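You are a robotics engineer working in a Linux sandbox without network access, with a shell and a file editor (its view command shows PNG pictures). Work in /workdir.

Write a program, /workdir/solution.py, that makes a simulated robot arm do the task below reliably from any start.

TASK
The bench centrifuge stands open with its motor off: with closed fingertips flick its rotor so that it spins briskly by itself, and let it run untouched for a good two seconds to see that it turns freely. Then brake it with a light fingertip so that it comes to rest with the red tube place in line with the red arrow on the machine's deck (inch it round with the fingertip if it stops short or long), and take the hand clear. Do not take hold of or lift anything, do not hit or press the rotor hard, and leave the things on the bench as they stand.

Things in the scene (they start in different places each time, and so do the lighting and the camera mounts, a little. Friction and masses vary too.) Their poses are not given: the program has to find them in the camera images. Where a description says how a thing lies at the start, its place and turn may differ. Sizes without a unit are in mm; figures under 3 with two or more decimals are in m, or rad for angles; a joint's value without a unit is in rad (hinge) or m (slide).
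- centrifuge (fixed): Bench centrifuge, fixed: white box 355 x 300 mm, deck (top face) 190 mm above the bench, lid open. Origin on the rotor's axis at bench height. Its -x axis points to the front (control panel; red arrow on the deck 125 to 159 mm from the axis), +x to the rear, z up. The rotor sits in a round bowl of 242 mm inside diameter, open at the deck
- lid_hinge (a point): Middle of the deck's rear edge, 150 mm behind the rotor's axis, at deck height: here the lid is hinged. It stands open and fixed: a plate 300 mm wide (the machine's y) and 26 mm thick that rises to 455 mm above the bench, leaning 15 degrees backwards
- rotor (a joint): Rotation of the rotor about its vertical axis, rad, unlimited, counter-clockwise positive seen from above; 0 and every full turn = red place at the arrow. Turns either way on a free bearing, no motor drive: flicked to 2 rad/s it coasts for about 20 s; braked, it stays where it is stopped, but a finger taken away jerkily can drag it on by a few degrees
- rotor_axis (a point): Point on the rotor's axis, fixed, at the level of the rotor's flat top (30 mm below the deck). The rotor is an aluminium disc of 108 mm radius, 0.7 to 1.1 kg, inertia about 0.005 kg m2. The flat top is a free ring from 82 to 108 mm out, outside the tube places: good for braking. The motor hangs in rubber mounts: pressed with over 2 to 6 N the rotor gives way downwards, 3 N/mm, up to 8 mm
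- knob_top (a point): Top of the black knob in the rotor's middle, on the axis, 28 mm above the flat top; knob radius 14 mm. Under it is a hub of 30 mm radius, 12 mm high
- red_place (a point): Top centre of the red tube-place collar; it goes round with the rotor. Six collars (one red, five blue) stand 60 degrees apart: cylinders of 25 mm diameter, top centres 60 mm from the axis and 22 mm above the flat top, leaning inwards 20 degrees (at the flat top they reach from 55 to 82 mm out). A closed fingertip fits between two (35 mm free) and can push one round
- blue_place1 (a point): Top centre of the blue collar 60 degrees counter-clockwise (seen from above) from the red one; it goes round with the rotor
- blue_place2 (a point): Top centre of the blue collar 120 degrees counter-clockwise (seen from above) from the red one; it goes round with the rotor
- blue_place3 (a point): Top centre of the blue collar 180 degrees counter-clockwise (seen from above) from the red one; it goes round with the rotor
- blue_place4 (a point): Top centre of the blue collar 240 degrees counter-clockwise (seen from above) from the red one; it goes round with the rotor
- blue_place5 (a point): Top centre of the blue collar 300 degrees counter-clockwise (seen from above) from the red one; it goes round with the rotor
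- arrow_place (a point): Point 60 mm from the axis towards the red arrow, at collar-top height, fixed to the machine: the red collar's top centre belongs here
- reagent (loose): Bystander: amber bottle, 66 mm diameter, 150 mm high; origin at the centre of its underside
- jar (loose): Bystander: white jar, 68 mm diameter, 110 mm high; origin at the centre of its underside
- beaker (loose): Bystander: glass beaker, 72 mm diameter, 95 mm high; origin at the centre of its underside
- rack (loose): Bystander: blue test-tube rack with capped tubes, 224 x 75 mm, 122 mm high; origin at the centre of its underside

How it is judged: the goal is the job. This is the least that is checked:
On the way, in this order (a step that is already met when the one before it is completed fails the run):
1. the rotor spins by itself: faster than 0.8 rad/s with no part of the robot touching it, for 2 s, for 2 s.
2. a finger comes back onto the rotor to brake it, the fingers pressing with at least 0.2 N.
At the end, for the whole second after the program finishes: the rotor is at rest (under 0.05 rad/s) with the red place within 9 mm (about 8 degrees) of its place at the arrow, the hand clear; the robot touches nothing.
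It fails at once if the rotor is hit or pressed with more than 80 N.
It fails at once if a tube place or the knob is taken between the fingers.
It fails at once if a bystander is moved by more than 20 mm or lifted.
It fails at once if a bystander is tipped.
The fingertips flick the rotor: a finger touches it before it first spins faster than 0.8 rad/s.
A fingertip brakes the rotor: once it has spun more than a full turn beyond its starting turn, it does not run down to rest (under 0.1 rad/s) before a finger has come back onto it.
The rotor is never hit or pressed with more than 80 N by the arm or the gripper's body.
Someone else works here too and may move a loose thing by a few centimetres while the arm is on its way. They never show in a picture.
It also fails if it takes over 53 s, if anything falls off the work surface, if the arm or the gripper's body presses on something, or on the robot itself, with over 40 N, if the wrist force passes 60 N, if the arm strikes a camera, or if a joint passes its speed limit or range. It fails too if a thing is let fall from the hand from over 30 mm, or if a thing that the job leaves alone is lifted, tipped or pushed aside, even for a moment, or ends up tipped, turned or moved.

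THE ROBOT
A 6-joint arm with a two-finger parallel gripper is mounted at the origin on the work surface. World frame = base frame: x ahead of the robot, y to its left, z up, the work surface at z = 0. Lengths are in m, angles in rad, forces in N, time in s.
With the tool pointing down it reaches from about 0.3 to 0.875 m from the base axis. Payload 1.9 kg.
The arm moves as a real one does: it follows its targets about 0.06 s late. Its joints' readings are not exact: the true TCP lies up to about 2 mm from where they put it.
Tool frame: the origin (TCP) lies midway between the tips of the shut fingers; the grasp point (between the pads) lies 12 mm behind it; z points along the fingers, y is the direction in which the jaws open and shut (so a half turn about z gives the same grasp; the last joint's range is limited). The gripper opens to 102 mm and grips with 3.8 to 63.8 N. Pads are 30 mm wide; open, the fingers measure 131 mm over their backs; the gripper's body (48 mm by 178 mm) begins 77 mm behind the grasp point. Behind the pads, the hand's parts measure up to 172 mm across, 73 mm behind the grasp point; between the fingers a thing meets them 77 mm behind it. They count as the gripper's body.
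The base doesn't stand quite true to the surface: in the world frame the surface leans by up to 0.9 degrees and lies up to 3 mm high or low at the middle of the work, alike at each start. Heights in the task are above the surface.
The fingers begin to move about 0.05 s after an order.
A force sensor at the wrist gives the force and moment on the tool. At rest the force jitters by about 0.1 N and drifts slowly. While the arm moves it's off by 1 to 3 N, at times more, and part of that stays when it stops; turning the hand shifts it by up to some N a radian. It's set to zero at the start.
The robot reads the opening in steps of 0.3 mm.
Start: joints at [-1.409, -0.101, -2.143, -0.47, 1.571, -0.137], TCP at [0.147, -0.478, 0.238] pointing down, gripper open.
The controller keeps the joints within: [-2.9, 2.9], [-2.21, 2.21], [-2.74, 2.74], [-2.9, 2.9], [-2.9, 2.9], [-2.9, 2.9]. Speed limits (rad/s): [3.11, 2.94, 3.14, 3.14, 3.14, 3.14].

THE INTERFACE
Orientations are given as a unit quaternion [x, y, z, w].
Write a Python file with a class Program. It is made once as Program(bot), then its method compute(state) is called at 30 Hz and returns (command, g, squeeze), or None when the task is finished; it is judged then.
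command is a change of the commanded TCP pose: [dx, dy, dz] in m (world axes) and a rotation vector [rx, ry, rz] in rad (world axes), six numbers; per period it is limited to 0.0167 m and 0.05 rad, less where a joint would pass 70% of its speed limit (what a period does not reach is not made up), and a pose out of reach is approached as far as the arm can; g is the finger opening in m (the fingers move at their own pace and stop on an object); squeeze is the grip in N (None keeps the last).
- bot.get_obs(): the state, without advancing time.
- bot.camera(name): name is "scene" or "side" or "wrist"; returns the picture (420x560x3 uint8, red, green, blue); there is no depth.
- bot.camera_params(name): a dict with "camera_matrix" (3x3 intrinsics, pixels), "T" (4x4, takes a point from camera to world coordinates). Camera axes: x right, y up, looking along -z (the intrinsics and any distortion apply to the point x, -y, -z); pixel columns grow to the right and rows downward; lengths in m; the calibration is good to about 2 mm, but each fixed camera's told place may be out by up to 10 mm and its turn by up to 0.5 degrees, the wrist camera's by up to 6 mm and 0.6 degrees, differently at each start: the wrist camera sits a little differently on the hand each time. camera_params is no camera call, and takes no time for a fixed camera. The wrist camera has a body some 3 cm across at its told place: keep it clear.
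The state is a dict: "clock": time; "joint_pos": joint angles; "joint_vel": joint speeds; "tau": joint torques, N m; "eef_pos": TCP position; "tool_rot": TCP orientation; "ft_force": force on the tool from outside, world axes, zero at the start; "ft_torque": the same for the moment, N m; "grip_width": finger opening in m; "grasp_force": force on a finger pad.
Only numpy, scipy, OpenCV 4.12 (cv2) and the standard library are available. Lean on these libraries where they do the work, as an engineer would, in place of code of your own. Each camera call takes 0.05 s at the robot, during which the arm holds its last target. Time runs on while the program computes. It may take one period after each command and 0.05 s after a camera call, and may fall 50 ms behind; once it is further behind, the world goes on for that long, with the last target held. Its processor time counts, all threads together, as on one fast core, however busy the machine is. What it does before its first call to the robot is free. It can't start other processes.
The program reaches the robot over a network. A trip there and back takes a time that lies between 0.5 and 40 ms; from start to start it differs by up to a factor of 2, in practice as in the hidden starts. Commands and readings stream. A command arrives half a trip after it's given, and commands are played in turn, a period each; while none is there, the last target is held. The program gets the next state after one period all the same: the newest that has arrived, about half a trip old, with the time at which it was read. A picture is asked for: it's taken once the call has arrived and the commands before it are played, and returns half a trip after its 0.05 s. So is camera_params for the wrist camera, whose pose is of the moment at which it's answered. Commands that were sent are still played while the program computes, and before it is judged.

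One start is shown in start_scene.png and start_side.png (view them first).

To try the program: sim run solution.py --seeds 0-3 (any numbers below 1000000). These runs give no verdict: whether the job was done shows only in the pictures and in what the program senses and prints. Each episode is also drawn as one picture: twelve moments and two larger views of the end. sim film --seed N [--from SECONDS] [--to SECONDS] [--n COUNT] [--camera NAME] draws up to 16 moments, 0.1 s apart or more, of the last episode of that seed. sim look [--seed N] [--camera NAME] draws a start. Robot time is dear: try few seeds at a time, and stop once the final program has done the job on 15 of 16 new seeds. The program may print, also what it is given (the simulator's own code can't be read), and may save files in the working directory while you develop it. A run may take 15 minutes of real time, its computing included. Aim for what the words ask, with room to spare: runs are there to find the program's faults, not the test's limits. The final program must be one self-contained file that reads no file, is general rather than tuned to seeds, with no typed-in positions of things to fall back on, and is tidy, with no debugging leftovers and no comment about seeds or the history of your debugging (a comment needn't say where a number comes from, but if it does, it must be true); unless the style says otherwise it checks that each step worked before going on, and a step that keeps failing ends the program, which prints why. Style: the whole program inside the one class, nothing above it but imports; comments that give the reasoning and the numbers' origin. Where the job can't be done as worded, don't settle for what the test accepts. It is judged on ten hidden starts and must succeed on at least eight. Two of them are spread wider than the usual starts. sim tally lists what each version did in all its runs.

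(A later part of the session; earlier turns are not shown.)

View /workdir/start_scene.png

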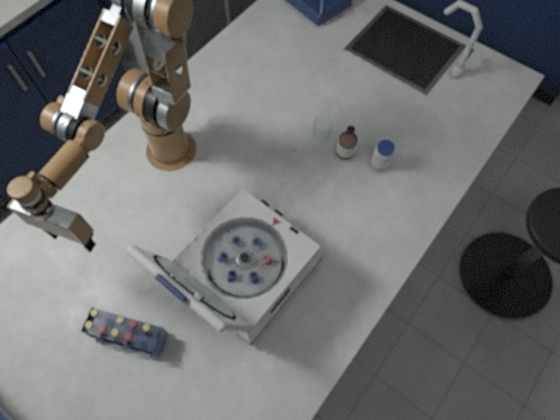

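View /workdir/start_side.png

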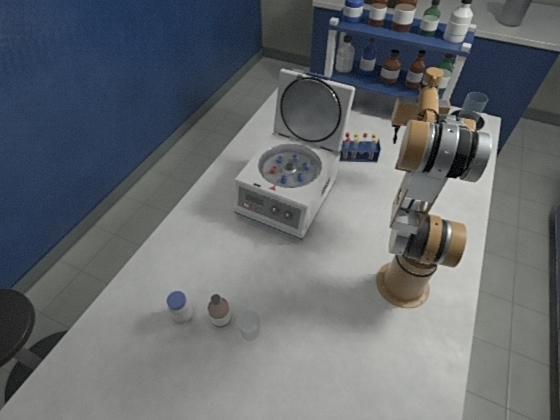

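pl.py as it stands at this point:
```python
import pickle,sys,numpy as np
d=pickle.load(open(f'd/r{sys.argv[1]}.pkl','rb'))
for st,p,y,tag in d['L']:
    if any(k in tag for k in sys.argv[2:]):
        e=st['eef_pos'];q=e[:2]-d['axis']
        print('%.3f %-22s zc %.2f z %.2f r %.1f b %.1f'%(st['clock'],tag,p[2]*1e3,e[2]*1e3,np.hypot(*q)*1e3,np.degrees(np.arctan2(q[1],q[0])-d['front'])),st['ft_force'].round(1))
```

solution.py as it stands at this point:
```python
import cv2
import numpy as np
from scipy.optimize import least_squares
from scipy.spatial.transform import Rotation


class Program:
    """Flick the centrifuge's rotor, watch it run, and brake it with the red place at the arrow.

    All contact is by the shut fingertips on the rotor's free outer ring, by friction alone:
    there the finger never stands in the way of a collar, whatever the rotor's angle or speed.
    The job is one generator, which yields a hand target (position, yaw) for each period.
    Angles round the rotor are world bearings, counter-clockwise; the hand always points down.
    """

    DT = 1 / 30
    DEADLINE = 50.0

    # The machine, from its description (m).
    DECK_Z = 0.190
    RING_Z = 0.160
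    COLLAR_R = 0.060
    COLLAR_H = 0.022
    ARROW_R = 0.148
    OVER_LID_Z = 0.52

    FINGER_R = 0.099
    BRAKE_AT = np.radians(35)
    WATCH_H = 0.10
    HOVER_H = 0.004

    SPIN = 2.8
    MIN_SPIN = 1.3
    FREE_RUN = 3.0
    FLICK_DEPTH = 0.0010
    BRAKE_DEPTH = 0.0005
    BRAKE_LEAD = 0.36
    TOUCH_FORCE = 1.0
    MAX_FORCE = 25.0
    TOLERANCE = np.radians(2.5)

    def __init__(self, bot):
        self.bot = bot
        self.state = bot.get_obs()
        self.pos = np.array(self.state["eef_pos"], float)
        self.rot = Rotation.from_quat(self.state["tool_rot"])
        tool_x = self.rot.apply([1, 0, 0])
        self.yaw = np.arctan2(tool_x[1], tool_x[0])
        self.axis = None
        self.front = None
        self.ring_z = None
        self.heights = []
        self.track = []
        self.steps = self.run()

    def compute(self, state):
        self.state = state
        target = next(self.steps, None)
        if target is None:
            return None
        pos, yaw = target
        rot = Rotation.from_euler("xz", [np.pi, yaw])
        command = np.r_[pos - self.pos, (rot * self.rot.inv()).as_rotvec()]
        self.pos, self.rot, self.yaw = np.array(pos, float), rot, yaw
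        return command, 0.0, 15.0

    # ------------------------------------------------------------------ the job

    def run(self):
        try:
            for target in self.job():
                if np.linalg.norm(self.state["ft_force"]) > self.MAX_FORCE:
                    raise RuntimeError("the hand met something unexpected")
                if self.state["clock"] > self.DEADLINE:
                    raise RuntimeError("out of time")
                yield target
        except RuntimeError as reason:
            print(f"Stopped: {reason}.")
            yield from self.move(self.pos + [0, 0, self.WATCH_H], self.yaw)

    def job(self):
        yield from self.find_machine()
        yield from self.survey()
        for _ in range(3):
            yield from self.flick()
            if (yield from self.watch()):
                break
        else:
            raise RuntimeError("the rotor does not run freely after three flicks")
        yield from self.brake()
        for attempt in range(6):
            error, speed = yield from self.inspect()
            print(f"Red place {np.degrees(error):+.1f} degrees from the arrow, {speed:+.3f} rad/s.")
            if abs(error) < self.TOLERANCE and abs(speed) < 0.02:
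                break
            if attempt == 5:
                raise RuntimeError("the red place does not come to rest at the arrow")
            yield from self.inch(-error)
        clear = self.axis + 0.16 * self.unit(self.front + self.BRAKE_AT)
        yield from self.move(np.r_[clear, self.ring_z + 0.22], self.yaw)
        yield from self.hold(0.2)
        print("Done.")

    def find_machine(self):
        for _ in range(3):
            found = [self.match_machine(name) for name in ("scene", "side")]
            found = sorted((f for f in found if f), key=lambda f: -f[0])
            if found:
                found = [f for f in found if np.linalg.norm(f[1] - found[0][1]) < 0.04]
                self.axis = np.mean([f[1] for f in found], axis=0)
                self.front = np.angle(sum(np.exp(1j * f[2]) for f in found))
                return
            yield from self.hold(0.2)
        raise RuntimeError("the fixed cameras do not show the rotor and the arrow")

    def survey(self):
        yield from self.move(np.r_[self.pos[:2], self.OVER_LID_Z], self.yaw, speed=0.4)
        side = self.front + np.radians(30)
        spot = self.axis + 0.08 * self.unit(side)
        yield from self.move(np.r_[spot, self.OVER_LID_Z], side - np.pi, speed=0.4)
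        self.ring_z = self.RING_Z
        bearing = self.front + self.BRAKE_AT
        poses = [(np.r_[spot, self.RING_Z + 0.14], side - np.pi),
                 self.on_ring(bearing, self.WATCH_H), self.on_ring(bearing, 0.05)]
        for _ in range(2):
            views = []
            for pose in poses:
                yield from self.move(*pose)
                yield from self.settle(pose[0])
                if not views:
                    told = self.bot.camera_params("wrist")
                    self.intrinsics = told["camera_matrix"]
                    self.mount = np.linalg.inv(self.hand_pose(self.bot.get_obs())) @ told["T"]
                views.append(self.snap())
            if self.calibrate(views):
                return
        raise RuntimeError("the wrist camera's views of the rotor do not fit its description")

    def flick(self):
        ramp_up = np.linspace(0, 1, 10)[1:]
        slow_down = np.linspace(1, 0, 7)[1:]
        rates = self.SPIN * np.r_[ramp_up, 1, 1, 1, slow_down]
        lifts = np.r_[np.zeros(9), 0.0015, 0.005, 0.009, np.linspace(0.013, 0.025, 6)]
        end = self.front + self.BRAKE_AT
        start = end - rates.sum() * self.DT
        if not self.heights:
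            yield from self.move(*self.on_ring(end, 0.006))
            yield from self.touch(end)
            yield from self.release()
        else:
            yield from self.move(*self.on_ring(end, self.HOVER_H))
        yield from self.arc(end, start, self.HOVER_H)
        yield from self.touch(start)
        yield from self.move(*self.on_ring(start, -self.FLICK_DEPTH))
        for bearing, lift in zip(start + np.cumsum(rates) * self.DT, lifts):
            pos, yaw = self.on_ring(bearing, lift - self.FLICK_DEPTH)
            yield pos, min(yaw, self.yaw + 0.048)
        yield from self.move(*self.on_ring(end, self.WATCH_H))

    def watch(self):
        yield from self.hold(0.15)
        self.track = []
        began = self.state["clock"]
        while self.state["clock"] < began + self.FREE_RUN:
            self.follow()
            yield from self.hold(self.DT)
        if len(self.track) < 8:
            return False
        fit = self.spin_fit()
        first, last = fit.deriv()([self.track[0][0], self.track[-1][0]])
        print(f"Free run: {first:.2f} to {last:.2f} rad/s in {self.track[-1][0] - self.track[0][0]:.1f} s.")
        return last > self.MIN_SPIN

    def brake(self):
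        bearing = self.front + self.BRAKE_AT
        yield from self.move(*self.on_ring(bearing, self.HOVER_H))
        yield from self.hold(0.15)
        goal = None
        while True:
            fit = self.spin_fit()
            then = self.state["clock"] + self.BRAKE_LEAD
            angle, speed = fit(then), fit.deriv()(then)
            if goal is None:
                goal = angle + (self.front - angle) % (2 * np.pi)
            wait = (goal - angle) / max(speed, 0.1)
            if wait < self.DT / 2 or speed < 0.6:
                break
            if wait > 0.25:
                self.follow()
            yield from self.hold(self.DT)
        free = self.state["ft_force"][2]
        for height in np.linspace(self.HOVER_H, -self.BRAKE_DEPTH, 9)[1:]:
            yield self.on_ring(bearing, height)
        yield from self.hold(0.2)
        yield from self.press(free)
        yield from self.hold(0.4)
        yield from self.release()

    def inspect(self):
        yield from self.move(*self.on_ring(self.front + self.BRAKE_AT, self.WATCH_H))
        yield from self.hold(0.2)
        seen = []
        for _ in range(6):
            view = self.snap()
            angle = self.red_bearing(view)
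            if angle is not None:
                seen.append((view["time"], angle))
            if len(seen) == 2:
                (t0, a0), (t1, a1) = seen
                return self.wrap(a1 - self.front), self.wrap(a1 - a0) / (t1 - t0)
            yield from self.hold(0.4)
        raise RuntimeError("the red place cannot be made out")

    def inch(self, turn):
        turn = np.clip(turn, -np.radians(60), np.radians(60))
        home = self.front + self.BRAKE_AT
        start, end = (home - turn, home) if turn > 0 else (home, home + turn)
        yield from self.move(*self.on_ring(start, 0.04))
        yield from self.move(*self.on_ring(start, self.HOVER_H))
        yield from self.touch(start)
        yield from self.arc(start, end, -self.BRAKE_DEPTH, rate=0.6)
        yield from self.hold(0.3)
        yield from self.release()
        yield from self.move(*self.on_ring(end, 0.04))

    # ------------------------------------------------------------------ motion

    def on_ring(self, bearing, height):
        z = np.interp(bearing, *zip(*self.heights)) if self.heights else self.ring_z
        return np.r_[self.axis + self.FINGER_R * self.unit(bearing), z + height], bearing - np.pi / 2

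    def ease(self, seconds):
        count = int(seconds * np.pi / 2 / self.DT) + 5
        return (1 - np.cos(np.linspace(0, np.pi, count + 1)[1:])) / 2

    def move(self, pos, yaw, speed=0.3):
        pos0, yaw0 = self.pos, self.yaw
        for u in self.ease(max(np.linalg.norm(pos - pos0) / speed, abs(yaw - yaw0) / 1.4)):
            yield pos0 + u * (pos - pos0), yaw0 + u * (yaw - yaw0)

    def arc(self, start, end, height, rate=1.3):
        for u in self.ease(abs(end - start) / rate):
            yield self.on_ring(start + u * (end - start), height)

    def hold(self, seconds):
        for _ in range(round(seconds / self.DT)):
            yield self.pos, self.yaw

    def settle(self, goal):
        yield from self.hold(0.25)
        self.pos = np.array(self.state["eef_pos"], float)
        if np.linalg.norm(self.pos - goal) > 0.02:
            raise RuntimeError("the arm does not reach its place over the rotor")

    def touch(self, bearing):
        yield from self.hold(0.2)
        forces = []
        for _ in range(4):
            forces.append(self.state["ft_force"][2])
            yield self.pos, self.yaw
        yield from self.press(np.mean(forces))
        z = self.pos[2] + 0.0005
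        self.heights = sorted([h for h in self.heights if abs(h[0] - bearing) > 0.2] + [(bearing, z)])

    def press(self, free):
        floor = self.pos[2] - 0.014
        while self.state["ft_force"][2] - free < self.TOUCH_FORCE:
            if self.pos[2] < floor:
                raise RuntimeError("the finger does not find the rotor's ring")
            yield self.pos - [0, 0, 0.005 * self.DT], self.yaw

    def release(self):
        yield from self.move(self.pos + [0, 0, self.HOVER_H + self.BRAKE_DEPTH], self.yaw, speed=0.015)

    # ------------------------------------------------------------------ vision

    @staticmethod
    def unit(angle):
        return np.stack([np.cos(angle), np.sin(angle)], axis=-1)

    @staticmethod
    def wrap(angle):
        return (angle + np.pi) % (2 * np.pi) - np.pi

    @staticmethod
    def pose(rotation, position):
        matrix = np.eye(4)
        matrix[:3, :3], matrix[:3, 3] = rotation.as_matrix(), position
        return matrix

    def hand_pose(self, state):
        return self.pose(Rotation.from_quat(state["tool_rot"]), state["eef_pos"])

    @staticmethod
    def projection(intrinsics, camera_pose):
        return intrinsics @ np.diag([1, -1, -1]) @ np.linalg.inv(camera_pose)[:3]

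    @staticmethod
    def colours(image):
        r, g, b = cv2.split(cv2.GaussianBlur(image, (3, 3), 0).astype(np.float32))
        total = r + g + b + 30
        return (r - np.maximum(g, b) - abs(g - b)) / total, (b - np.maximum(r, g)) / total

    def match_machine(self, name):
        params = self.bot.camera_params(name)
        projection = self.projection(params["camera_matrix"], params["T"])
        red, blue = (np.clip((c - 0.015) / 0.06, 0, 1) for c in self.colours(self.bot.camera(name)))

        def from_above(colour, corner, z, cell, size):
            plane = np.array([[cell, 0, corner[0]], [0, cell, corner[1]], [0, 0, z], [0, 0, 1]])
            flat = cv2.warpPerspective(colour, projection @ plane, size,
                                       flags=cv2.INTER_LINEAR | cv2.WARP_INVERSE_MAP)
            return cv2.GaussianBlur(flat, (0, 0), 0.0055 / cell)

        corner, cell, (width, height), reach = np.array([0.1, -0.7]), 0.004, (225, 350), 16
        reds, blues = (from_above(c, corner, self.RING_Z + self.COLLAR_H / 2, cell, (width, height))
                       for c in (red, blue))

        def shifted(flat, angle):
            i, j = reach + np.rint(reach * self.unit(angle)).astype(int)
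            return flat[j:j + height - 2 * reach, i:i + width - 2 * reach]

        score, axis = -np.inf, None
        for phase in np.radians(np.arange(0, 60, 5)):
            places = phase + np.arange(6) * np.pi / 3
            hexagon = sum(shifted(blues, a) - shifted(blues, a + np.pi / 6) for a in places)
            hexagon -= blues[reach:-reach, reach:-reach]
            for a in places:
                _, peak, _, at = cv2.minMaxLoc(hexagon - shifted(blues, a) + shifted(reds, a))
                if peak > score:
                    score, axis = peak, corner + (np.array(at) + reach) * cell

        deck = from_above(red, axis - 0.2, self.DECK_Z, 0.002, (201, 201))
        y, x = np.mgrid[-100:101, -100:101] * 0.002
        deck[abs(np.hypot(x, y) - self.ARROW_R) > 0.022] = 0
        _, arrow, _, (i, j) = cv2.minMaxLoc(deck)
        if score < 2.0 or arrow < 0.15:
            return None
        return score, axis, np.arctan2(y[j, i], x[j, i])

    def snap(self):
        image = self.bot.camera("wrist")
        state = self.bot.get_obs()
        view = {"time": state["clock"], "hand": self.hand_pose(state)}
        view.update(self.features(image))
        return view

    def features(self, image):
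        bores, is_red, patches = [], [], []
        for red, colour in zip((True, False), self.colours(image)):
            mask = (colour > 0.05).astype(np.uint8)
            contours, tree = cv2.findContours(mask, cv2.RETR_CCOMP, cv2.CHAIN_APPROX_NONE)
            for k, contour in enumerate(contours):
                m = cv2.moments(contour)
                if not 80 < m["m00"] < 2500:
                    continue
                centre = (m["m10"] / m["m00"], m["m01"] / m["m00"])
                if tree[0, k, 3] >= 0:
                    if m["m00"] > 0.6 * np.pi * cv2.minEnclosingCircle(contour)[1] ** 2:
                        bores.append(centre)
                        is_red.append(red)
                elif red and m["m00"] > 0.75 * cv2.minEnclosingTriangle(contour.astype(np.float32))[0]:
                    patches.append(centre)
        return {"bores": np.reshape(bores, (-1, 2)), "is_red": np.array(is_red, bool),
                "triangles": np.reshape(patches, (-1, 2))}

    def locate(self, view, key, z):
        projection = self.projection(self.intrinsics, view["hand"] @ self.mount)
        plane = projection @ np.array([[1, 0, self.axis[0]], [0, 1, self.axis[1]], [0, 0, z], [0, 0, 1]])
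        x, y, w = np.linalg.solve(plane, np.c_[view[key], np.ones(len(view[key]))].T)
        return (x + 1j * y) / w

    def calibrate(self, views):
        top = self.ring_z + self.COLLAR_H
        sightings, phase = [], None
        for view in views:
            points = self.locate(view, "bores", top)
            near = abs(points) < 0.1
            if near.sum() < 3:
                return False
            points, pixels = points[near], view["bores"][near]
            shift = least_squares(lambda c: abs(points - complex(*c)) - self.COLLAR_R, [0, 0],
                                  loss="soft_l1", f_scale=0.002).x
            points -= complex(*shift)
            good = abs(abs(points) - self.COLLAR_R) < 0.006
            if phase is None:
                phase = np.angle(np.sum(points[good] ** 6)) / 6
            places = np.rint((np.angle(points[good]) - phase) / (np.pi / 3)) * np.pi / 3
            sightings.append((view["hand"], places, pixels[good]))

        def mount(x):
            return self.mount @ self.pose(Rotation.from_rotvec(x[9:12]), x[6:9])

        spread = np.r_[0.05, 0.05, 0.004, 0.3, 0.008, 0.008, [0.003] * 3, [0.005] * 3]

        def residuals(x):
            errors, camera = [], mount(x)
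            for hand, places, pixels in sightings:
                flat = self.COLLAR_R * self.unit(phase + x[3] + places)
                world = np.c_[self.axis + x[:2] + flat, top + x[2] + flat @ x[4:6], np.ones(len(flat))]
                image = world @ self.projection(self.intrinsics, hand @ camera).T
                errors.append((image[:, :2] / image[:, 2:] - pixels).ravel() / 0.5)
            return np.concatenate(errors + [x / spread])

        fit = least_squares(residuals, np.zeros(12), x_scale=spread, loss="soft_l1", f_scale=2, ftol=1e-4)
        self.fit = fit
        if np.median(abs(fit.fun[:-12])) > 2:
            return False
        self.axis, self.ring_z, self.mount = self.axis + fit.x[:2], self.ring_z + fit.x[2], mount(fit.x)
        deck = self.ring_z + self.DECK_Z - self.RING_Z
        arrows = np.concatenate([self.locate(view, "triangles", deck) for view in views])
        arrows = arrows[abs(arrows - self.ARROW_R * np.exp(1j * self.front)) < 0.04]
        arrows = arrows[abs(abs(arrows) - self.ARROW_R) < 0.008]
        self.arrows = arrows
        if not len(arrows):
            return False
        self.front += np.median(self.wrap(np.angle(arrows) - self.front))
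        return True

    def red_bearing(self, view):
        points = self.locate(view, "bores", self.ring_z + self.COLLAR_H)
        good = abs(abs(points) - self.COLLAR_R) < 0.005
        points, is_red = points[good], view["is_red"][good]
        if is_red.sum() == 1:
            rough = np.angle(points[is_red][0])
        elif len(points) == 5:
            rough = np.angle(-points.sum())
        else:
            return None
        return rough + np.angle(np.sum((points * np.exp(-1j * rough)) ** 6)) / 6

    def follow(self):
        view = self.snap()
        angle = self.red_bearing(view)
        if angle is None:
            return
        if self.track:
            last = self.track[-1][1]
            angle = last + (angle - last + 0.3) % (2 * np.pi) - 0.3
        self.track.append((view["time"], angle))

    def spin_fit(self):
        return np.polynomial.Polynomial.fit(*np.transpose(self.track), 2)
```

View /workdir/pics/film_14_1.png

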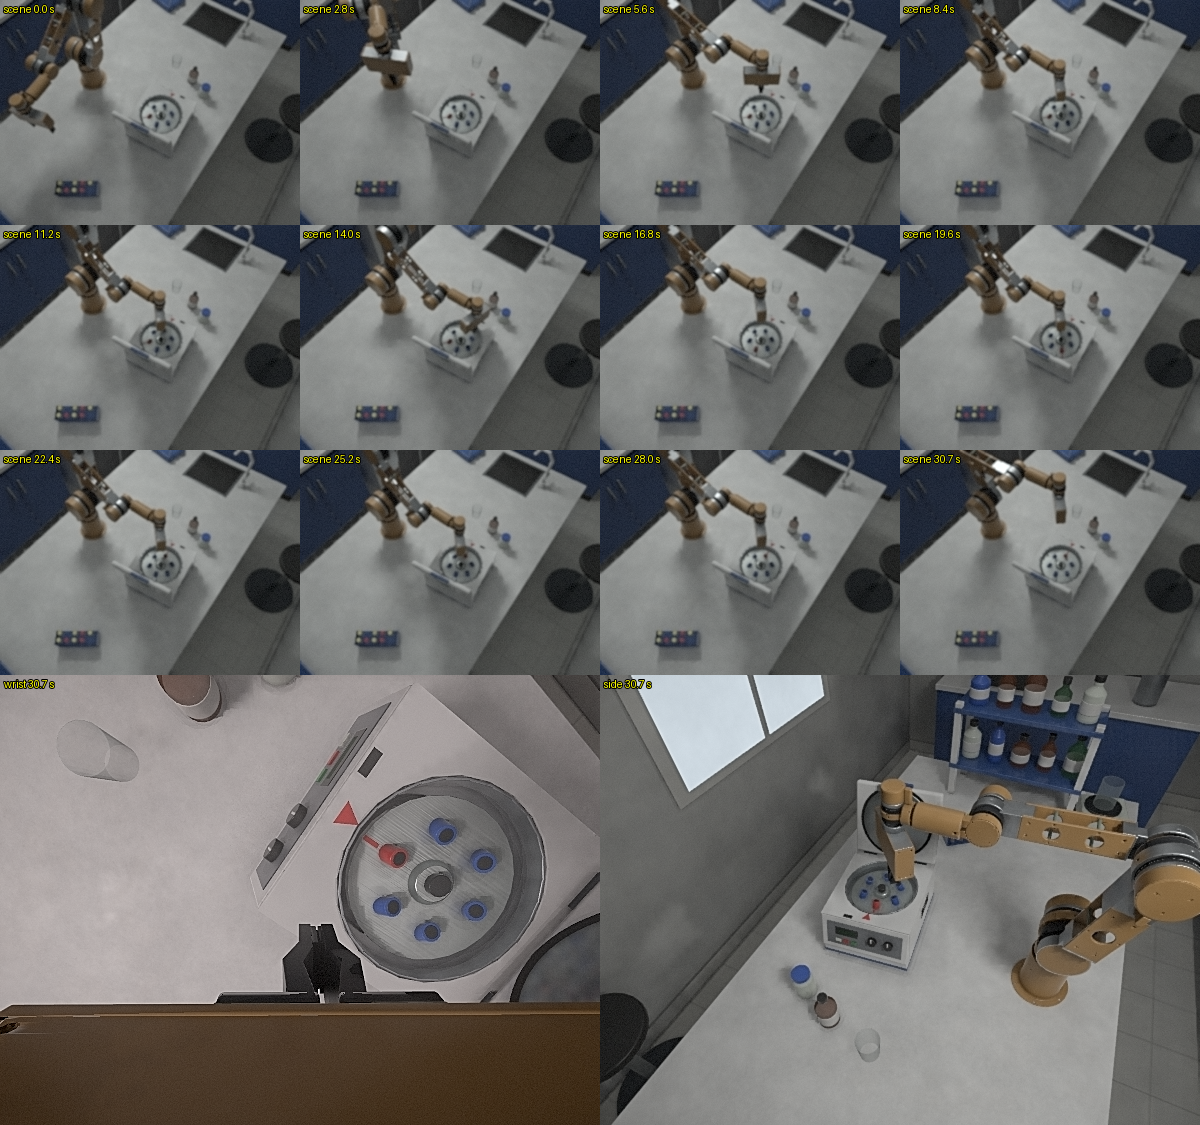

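```bash
cd /workdir; python3 - <<'E'
s=open('solution.py').read()
def rep(a,b):
    global s
    assert s.count(a)==1,a
    s=s.replace(a,b)
rep("ARROW_R = 0.148","ARROW_R = 0.142")
rep("SPIN = 2.8","SPIN = 2.6")
rep("FLICK_DEPTH = 0.0010","FLICK_DEPTH = 0.0006")
rep("BRAKE_LEAD = 0.36","BRAKE_LEAD = 0.38")
rep('''    def ease(self, seconds):
        count = int(seconds * np.pi / 2 / self.DT) + 5
        return (1 - np.cos(np.linspace(0, np.pi, count + 1)[1:])) / 2
''','''    def ease(self, length, turn, speed):
        seconds = max(1.875 * length / speed, 1.875 * abs(turn) / 1.45, np.sqrt(5.77 * length / 0.6))
        u = np.linspace(0, 1, int(seconds / self.DT) + 3)[1:]
        return u ** 3 * (10 - 15 * u + 6 * u ** 2)
''')
rep("self.ease(max(np.linalg.norm(pos - pos0) / speed, abs(yaw - yaw0) / 1.4))","self.ease(np.linalg.norm(pos - pos0), yaw - yaw0, speed)")
rep("def move(self, pos, yaw, speed=0.3)","def move(self, pos, yaw, speed=0.45)")
rep(", self.yaw, speed=0.4)",", self.yaw)")
rep("side - np.pi, speed=0.4)","side - np.pi)")
rep("height, rate=1.3):","height, speed=0.15):")
rep("self.ease(abs(end - start) / rate)","self.ease(abs(end - start) * self.FINGER_R, end - start, speed)")
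rep('''    def hold(self''','''    def lower(self, bearing, height):
        yield from self.move(*self.on_ring(bearing, height + 0.006))
        yield from self.move(*self.on_ring(bearing, height), speed=0.04)

    def hold(self''')
rep("yield from self.move(*self.on_ring(end, 0.006))","yield from self.lower(end, 0.006)")
rep("yield from self.move(*self.on_ring(end, self.HOVER_H))","yield from self.lower(end, self.HOVER_H)")
rep('''yield from self.move(*self.on_ring(bearing, self.HOVER_H))''','''yield from self.lower(bearing, self.HOVER_H)''')
rep('''        yield from self.move(*self.on_ring(start, self.HOVER_H))
        yield from self.touch(start)
        yield from self.arc(start, end, -self.BRAKE_DEPTH, rate=0.6)
        yield from self.hold(0.3)
''','''        yield from self.lower(start, self.HOVER_H)
        yield from self.touch(start)
        for _ in range(4):
            yield from self.arc(start, end, -self.BRAKE_DEPTH, speed=0.07)
            yield from self.hold(0.25)
            angle = self.red_bearing(self.snap())
            rest = 0 if angle is None else self.wrap(self.front - angle)
            print('rest',np.degrees(rest))
            if not np.radians(0.7) < abs(rest) < np.radians(8):
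                break
            start, end = end, end + rest
''')
rep('''        yield from self.release()
        yield from self.move(*self.on_ring(end, 0.04))
''','''        yield from self.release()
        yield from self.move(self.pos + [0, 0, 0.035], self.yaw)
''')
rep('''        ramp_up = np.linspace(0, 1, 10)[1:]
''','''        ramp_up = np.linspace(0, 1, 13)[1:]
''')
rep("np.r_[ramp_up, 1, 1, 1, slow_down]","np.r_[ramp_up, 1, 1, 1, slow_down]")
rep("np.zeros(9), 0.0015","np.zeros(12), 0.0015")
rep("elif len(points) == 5:","elif len(points) == 5 and not is_red.any():")
rep('''        if self.track:
            last = self.track[-1][1]
            angle = last + (angle - last + 0.3) % (2 * np.pi) - 0.3
''','''        if self.track:
            expected = self.spin_fit()(view["time"]) if len(self.track) > 20 else self.track[-1][1]
            angle = expected + self.wrap(angle - expected)
''')
open('solution.py','w').write(s)
E
cat solution.py wrap.txt > dev.py; sim run dev.py --seeds 6,8,11,0
```

```text
seed 6: ran (37.45 s, 0.18 s of it while the program computed)
  peaks (forces smoothed over 0.04 s; joint_speed as a share of its limit): {'wrist_N': 8.13, 'joint_speed': 0.51}
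  printed:
    cal True [6, 4, 4] [ 0.5638 -0.0456] z 0.1619 front 88.6 t 0.05
    [-2.2 -5.6  1.9 -0.1 -6.8 -1.2 -2.2 -0.6 -1.2  4.1 -0.7 -0.7] rms px 0.13
    [88.57 88.65 88.59] [142.2 141.9 142.1]
    Free run: 2.63 to 2.22 rad/s in 3.0 s.
    Red place +4.2 degrees from the arrow, -0.001 rad/s.
    rest -0.06239891757255791
    Red place +1.5 degrees from the arrow, +0.002 rad/s.
    Done.
    log 564_-46 heights [[1.117, 0.1591], [2.157, 0.1606]]
seed 8: ran (31.7 s)
  peaks (forces smoothed over 0.04 s; joint_speed as a share of its limit): {'wrist_N': 8.37, 'joint_speed': 0.55}
  printed:
    cal True [6, 6, 5] [0.5333 0.064 ] z 0.1607 front 112.1 t 0.06
    [-4.7 10.   0.7  0.7 -6.2 -2.9  1.2  0.1 -0.4  5.2  1.   0.5] rms px 0.11
    [112.08 112.12 112.11] [142.  142.  142.3]
    Free run: 2.53 to 2.10 rad/s in 3.0 s.
    Red place +1.4 degrees from the arrow, -0.000 rad/s.
    Done.
    log 533_64 heights [[1.5275, 0.1604], [2.5675, 0.1616]]
seed 11: ran (52.37 s, 0.05 s of it while the program computed)
  peaks (forces smoothed over 0.04 s; joint_speed as a share of its limit): {'wrist_N': 6.42, 'joint_speed': 0.46}
  printed:
    cal True [6, 5, 4] [ 0.6457 -0.1125] z 0.1573 front 54.4 t 0.06
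    [-0.3  3.5 -2.7  0.1 -7.3 -3.2 -0.9  2.6  2.2  4.3  7.8  1.5] rms px 0.16
    [54.42 54.39 54.46] [141.5 141.8 142. ]
    Free run: 2.93 to 2.53 rad/s in 3.0 s.
    Red place +4.2 degrees from the arrow, +0.001 rad/s.
    rest -0.4045275718240767
    Red place +4.3 degrees from the arrow, -0.001 rad/s.
    rest -0.4001395802012536
    Red place +3.8 degrees from the arrow, +0.001 rad/s.
    rest -0.42173572608250753
    Red place +3.9 degrees from the arrow, +0.000 rad/s.
    rest -0.35253595656963355
    Stopped: out of time.
    log 646_-113 heights [[0.5206, 0.157], [1.5606, 0.1583]]
seed 0: ran (37.05 s, 0.08 s of it while the program computed)
  peaks (forces smoothed over 0.04 s; joint_speed as a share of its limit): {'wrist_N': 7.4, 'joint_speed': 0.49}
  printed:
    cal True [6, 6, 4] [ 0.6209 -0.0332] z 0.1597 front 80.3 t 0.05
    [10.9 -9.2 -0.3  0.4 -9.2  3.4 -2.3  1.6  0.6  4.9 -3.8 -1.2] rms px 0.12
    [80.37 80.29 80.27] [142.3 141.9 141.9]
    Free run: 2.82 to 2.44 rad/s in 3.0 s.
    Red place +9.6 degrees from the arrow, +0.001 rad/s.
    rest 0.06285044312303918
    Red place +2.0 degrees from the arrow, -0.001 rad/s.
    Done.
    log 621_-33 heights [[0.9722, 0.158], [2.0122, 0.1595]]
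seed 0 drawn, picture: /workdir/pics/film_18_0.png
seed 6 drawn, picture: /workdir/pics/film_18_6.png
seed 8 drawn, picture: /workdir/pics/film_18_8.png
seed 11 drawn, picture: /workdir/pics/film_18_11.png
4 run
```

```bash
cd /workdir; python3 pl.py 646_-113 inch | awk '$2!="/inch/move" && $2!="/inch/touch"' | sed -n '22,75p'; echo; python3 pl.py 646_-113 brake | tail -58|head -52; python3 - <<'E'
import pickle,cv2,numpy as np
ims=[]
for n in ['564_-46','646_-113','621_-33']:
    d=pickle.load(open(f'd/r{n}.pkl','rb'))
    ims.append(np.hstack([d['I'][1],d['I'][2],d['I'][-3]]))
    t,a=np.transpose(d['track']);f=np.polynomial.Polynomial.fit(t,a,2);print(len(t),np.degrees(a-f(t)).round(1))
cv2.imwrite('m.png',np.vstack(ims)[...,::-1])
E
```

View /workdir/m.png

```text
28.417 /inch/touch/press      zc 158.67 z 159.38 r 99.1 b 34.9 [0.2 0.3 0.2]
28.450 /inch/touch/press      zc 158.50 z 159.22 r 99.1 b 34.9 [0.3 0.4 0.1]
28.483 /inch/touch/press      zc 158.34 z 159.04 r 99.1 b 34.9 [0.1 0.4 0.3]
28.517 /inch/touch/press      zc 158.17 z 158.85 r 99.1 b 34.9 [0.2 0.5 0.4]
28.550 /inch/touch/press      zc 158.00 z 158.67 r 99.0 b 34.9 [-0.1  0.5  0.2]
28.583 /inch/touch/press      zc 157.84 z 158.50 r 99.1 b 34.9 [0.1 0.3 0.3]
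28.617 /inch/arc              zc 157.84 z 158.43 r 99.1 b 34.9 [-0.3  0.9  2.1]
28.650 /inch/arc              zc 157.83 z 158.41 r 99.1 b 34.8 [-0.   1.3  2.1]
28.683 /inch/arc              zc 157.82 z 158.40 r 99.1 b 34.7 [0.2 1.1 3.1]
28.717 /inch/arc              zc 157.80 z 158.25 r 99.0 b 34.7 [-0.4  0.8  2.6]
28.750 /inch/arc              zc 157.78 z 158.28 r 99.0 b 34.4 [-0.6  0.6  2. ]
28.783 /inch/arc              zc 157.76 z 158.44 r 99.0 b 33.9 [-0.5  1.1  1.6]
28.817 /inch/arc              zc 157.75 z 158.44 r 98.8 b 33.1 [-0.4 -0.2  0.3]
28.850 /inch/arc              zc 157.74 z 158.36 r 98.8 b 32.2 [0.1 1.3 2.4]
28.883 /inch/arc              zc 157.74 z 158.34 r 98.8 b 31.3 [1.  1.  3.2]
28.917 /inch                  zc 157.74 z 158.18 r 98.9 b 30.7 [2.4 2.6 3.2]
28.950 /inch                  zc 157.74 z 157.92 r 98.9 b 30.4 [1.6 2.2 3.6]
28.983 /inch                  zc 157.74 z 157.72 r 98.9 b 30.3 [0.8 1.3 4.2]
29.017 /inch                  zc 157.74 z 157.67 r 98.9 b 30.4 [0.1 1.5 4.3]
29.050 /inch                  zc 157.74 z 157.67 r 98.9 b 30.4 [0.1 1.4 4.2]
29.083 /inch                  zc 157.74 z 157.73 r 98.9 b 30.4 [0.1 1.5 4.2]
29.117 /inch                  zc 157.74 z 157.86 r 98.9 b 30.4 [0.2 1.6 3.7]
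29.150 /inch                  zc 157.74 z 157.93 r 98.9 b 30.5 [0.1 1.4 3.7]
29.183 /inch/release/move     zc 157.75 z 157.97 r 98.9 b 30.5 [0.  1.2 3.3]
29.267 /inch/release/move     zc 157.79 z 158.03 r 98.9 b 30.5 [0.2 0.9 3.2]
29.300 /inch/release/move     zc 157.90 z 158.07 r 98.9 b 30.5 [0.2 1.  3.2]
29.333 /inch/release/move     zc 158.09 z 158.05 r 98.8 b 30.6 [0.1 0.8 3.4]
29.367 /inch/release/move     zc 158.35 z 158.06 r 98.9 b 30.6 [0.1 0.9 3.2]
29.400 /inch/release/move     zc 158.69 z 158.07 r 98.8 b 30.6 [0.2 0.6 2.9]
29.433 /inch/release/move     zc 159.08 z 158.13 r 98.8 b 30.7 [0.3 0.3 2.7]
29.467 /inch/release/move     zc 159.53 z 158.23 r 98.8 b 30.8 [0.6 0.3 2.7]
29.500 /inch/release/move     zc 159.99 z 158.33 r 98.8 b 30.9 [ 0.3 -0.1  0.7]
29.533 /inch/release/move     zc 160.46 z 158.42 r 98.8 b 31.1 [ 0.2 -0.2  0.4]
29.567 /inch/release/move     zc 160.90 z 158.57 r 98.8 b 31.2 [ 0.2 -0.1  0. ]
29.600 /inch/release/move     zc 161.30 z 158.96 r 98.8 b 31.3 [ 0.2 -0.2 -0.1]
29.633 /inch/release/move     zc 161.63 z 159.49 r 98.8 b 31.2 [ 0.4  0.3 -0.5]
29.667 /inch/release/move     zc 161.90 z 160.14 r 98.8 b 31.1 [0.2 0.2 0. ]
29.700 /inch/release/move     zc 162.08 z 160.79 r 98.8 b 31.0 [ 0.3 -0.1 -0.1]
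29.733 /inch/release/move     zc 162.19 z 161.40 r 98.8 b 30.9 [0.4 0.4 0.3]
29.767 /inch/release/move     zc 162.23 z 161.86 r 98.8 b 30.9 [ 0.4  0.3 -0. ]
29.800 /inch/release/move     zc 162.24 z 162.15 r 98.8 b 30.8 [0.5 0.6 0.3]
34.075 /inch/touch/press      zc 162.17 z 162.02 r 99.0 b 35.0 [ 0.3 -0.1  0.3]
34.108 /inch/touch/press      zc 162.00 z 162.03 r 99.1 b 35.0 [0.3 0.1 0.2]
34.142 /inch/touch/press      zc 161.84 z 162.01 r 99.0 b 35.0 [ 0.2 -0.1  0. ]
34.175 /inch/touch/press      zc 161.67 z 162.10 r 99.0 b 35.0 [ 0.3  0.1 -0.2]
34.208 /inch/touch/press      zc 161.50 z 162.19 r 99.0 b 34.9 [ 0.1  0.  -0.1]
34.242 /inch/touch/press      zc 161.34 z 162.33 r 99.0 b 34.8 [-0.1 -0.1  0.2]
34.275 /inch/touch/press      zc 161.17 z 162.40 r 99.0 b 34.8 [ 0.2 -0.2  0.2]
34.308 /inch/touch/press      zc 161.00 z 162.44 r 99.0 b 34.7 [0.2 0.2 0.2]
34.342 /inch/touch/press      zc 160.84 z 162.44 r 99.0 b 34.7 [0.3 0.1 0.2]
34.375 /inch/touch/press      zc 160.67 z 162.29 r 99.0 b 34.7 [0.3 0.  0.5]
34.408 /inch/touch/press      zc 160.50 z 162.06 r 99.0 b 34.7 [0.1 0.7 0.6]
34.442 /inch/touch/press      zc 160.34 z 161.75 r 99.0 b 34.7 [0.  0.4 0.1]
34.475 /inch/touch/press      zc 160.17 z 161.42 r 99.0 b 34.8 [-0.1  0.4  0.4]

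22.017 /brake/move            zc 164.24 z 168.39 r 98.8 b 34.6 [0.  0.5 0.4]
22.050 /brake/move            zc 163.31 z 168.15 r 98.8 b 34.5 [0.4 0.7 0.4]
22.083 /brake/move            zc 162.68 z 167.35 r 98.8 b 34.4 [0.2 0.2 0.6]
22.117 /brake/move            zc 162.39 z 166.14 r 98.8 b 34.5 [-0.4 -0.3  0.8]
22.150 /brake/move            zc 162.34 z 164.71 r 98.8 b 34.7 [ 0.5 -0.2  0.4]
22.183 /brake                 zc 162.34 z 163.39 r 98.8 b 34.9 [ 0.2 -0.4  0.4]
22.217 /brake                 zc 162.34 z 162.44 r 98.9 b 35.0 [ 0.1 -0.4  0.2]
22.250 /brake                 zc 162.34 z 161.94 r 98.9 b 35.1 [ 0.6 -0.  -0.5]
22.283 /brake                 zc 162.34 z 161.91 r 98.9 b 35.1 [ 0.4  0.1 -0.2]
22.317 /brake                 zc 162.34 z 161.99 r 98.9 b 35.0 [0.5 0.4 0.1]
22.350 /brake                 zc 162.34 z 162.01 r 98.9 b 35.0 [0.5 0.3 0.1]
22.383 /brake                 zc 162.34 z 162.00 r 98.9 b 35.0 [0.5 0.3 0. ]
22.417 /brake                 zc 162.34 z 161.98 r 98.9 b 35.0 [0.5 0.1 0.1]
22.450 /brake                 zc 162.34 z 161.99 r 98.9 b 35.0 [0.5 0.1 0.1]
22.483 /brake                 zc 161.77 z 162.00 r 98.9 b 35.0 [0.5 0.2 0. ]
22.517 /brake                 zc 161.21 z 161.97 r 98.9 b 35.0 [ 0.4  0.2 -0. ]
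22.550 /brake                 zc 160.65 z 162.13 r 98.9 b 35.0 [ 0.7  0.1 -0.2]
22.583 /brake                 zc 160.09 z 162.30 r 98.8 b 34.8 [0.5 0.  0.3]
22.617 /brake                 zc 159.52 z 162.30 r 98.8 b 34.6 [0.3 0.  0.3]
22.650 /brake                 zc 158.96 z 161.96 r 98.8 b 34.6 [ 0.6 -0.4  0.2]
22.683 /brake                 zc 158.40 z 161.34 r 98.8 b 34.6 [ 0.1 -0.2  0.1]
22.717 /brake                 zc 157.84 z 160.52 r 98.8 b 34.7 [ 0.5 -0.  -0.5]
22.750 /brake                 zc 157.84 z 159.69 r 98.8 b 34.7 [-0.2 -0.3 -0.6]
22.783 /brake                 zc 157.84 z 158.84 r 98.8 b 34.8 [ 0.5 -0.1  0.2]
22.817 /brake                 zc 157.84 z 158.17 r 98.8 b 34.9 [-2.4 -0.9  3.1]
22.850 /brake                 zc 157.84 z 157.84 r 98.9 b 34.9 [2.  0.  1.1]
22.883 /brake                 zc 157.84 z 157.99 r 98.9 b 34.8 [0.4 0.6 4.4]
22.917 /brake                 zc 157.84 z 158.09 r 98.9 b 34.8 [0.7 0.5 3.8]
22.950 /brake                 zc 157.84 z 158.10 r 98.9 b 34.8 [0.5 0.6 3.5]
22.983 /brake                 zc 157.84 z 158.07 r 98.9 b 34.8 [0.5 0.6 3.7]
23.017 /brake                 zc 157.84 z 158.09 r 98.9 b 34.8 [0.3 0.5 3.4]
23.050 /brake                 zc 157.84 z 158.11 r 98.9 b 34.7 [0.3 0.5 3.5]
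23.083 /brake                 zc 157.84 z 158.10 r 98.9 b 34.8 [0.5 0.4 3.6]
23.117 /brake                 zc 157.84 z 158.09 r 98.9 b 34.8 [0.4 0.4 3.4]
23.150 /brake                 zc 157.84 z 158.09 r 98.9 b 34.8 [0.4 0.5 3.5]
23.183 /brake                 zc 157.84 z 158.07 r 98.9 b 34.8 [0.3 0.5 3.5]
23.217 /brake                 zc 157.84 z 158.08 r 98.9 b 34.8 [0.4 0.4 3.4]
23.250 /brake                 zc 157.84 z 158.07 r 98.9 b 34.8 [0.4 0.5 3.6]
23.283 /brake                 zc 157.84 z 158.09 r 98.9 b 34.8 [0.5 0.5 3.4]
23.317 /brake                 zc 157.84 z 158.10 r 98.9 b 34.8 [0.3 0.4 3.5]
23.350 /brake/release/move    zc 157.84 z 158.08 r 98.9 b 34.8 [0.4 0.6 3.5]
23.383 /brake/release/move    zc 157.89 z 158.10 r 98.9 b 34.8 [0.5 0.3 3.4]
23.417 /brake/release/move    zc 158.00 z 158.10 r 98.9 b 34.7 [0.4 0.5 3.6]
23.450 /brake/release/move    zc 158.18 z 158.07 r 98.9 b 34.8 [0.6 0.4 3.7]
23.483 /brake/release/move    zc 158.44 z 158.02 r 98.9 b 34.8 [0.7 0.  3.4]
23.517 /brake/release/move    zc 158.78 z 158.06 r 98.9 b 34.9 [0.6 0.3 3.3]
23.550 /brake/release/move    zc 159.18 z 158.14 r 98.9 b 34.9 [ 0.8 -0.2  2.9]
23.583 /brake/release/move    zc 159.62 z 158.23 r 98.9 b 35.1 [ 0.5 -0.4  2.5]
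23.617 /brake/release/move    zc 160.09 z 158.41 r 98.9 b 35.1 [ 0.5 -0.7  2. ]
23.650 /brake/release/move    zc 160.55 z 158.54 r 98.9 b 35.3 [-0.   0.6 -0.1]
23.683 /brake/release/move    zc 160.99 z 158.76 r 98.9 b 35.4 [-0.1  0.2 -0. ]
23.717 /brake/release/move    zc 161.39 z 159.22 r 98.9 b 35.4 [ 0.3  0.4 -0.1]
37 [ 0.   0.  -1.1  0.2  0.3  0.2 -1.1  0.3  0.3  0.2  0.2  0.3  0.3 -0.9
  0.3  0.2  0.3  0.3  0.3  0.2 -0.9  0.3  0.3  0.3  0.2  0.1  0.1 -0.9
  0.2  0.2  0.1 -1.   0.1  0.   0.  -0.1  0.1]
36 [-1.1  0.3  0.3  0.2  0.2  0.2  0.2  0.2  0.2  0.1  0.2  0.1  0.1 -1.3
  0.1  0.1  0.1  0.   0.   0.1  0.1  0.1 -1.2  0.1  0.1  0.1  0.   0.
  0.1  0.2  0.1  0.2  0.2  0.3  0.3 -0.9]
36 [ 0.2  0.2  0.3  0.2 -1.1  0.2  0.2  0.1 -1.2  0.1  0.2  0.1  0.1  0.2
  0.1  0.1  0.1  0.1  0.1  0.1  0.1 -1.2  0.1  0.1  0.1  0.1  0.1  0.1
  0.1  0.1  0.1  0.1  0.2  0.2 -1.   0.2]
```

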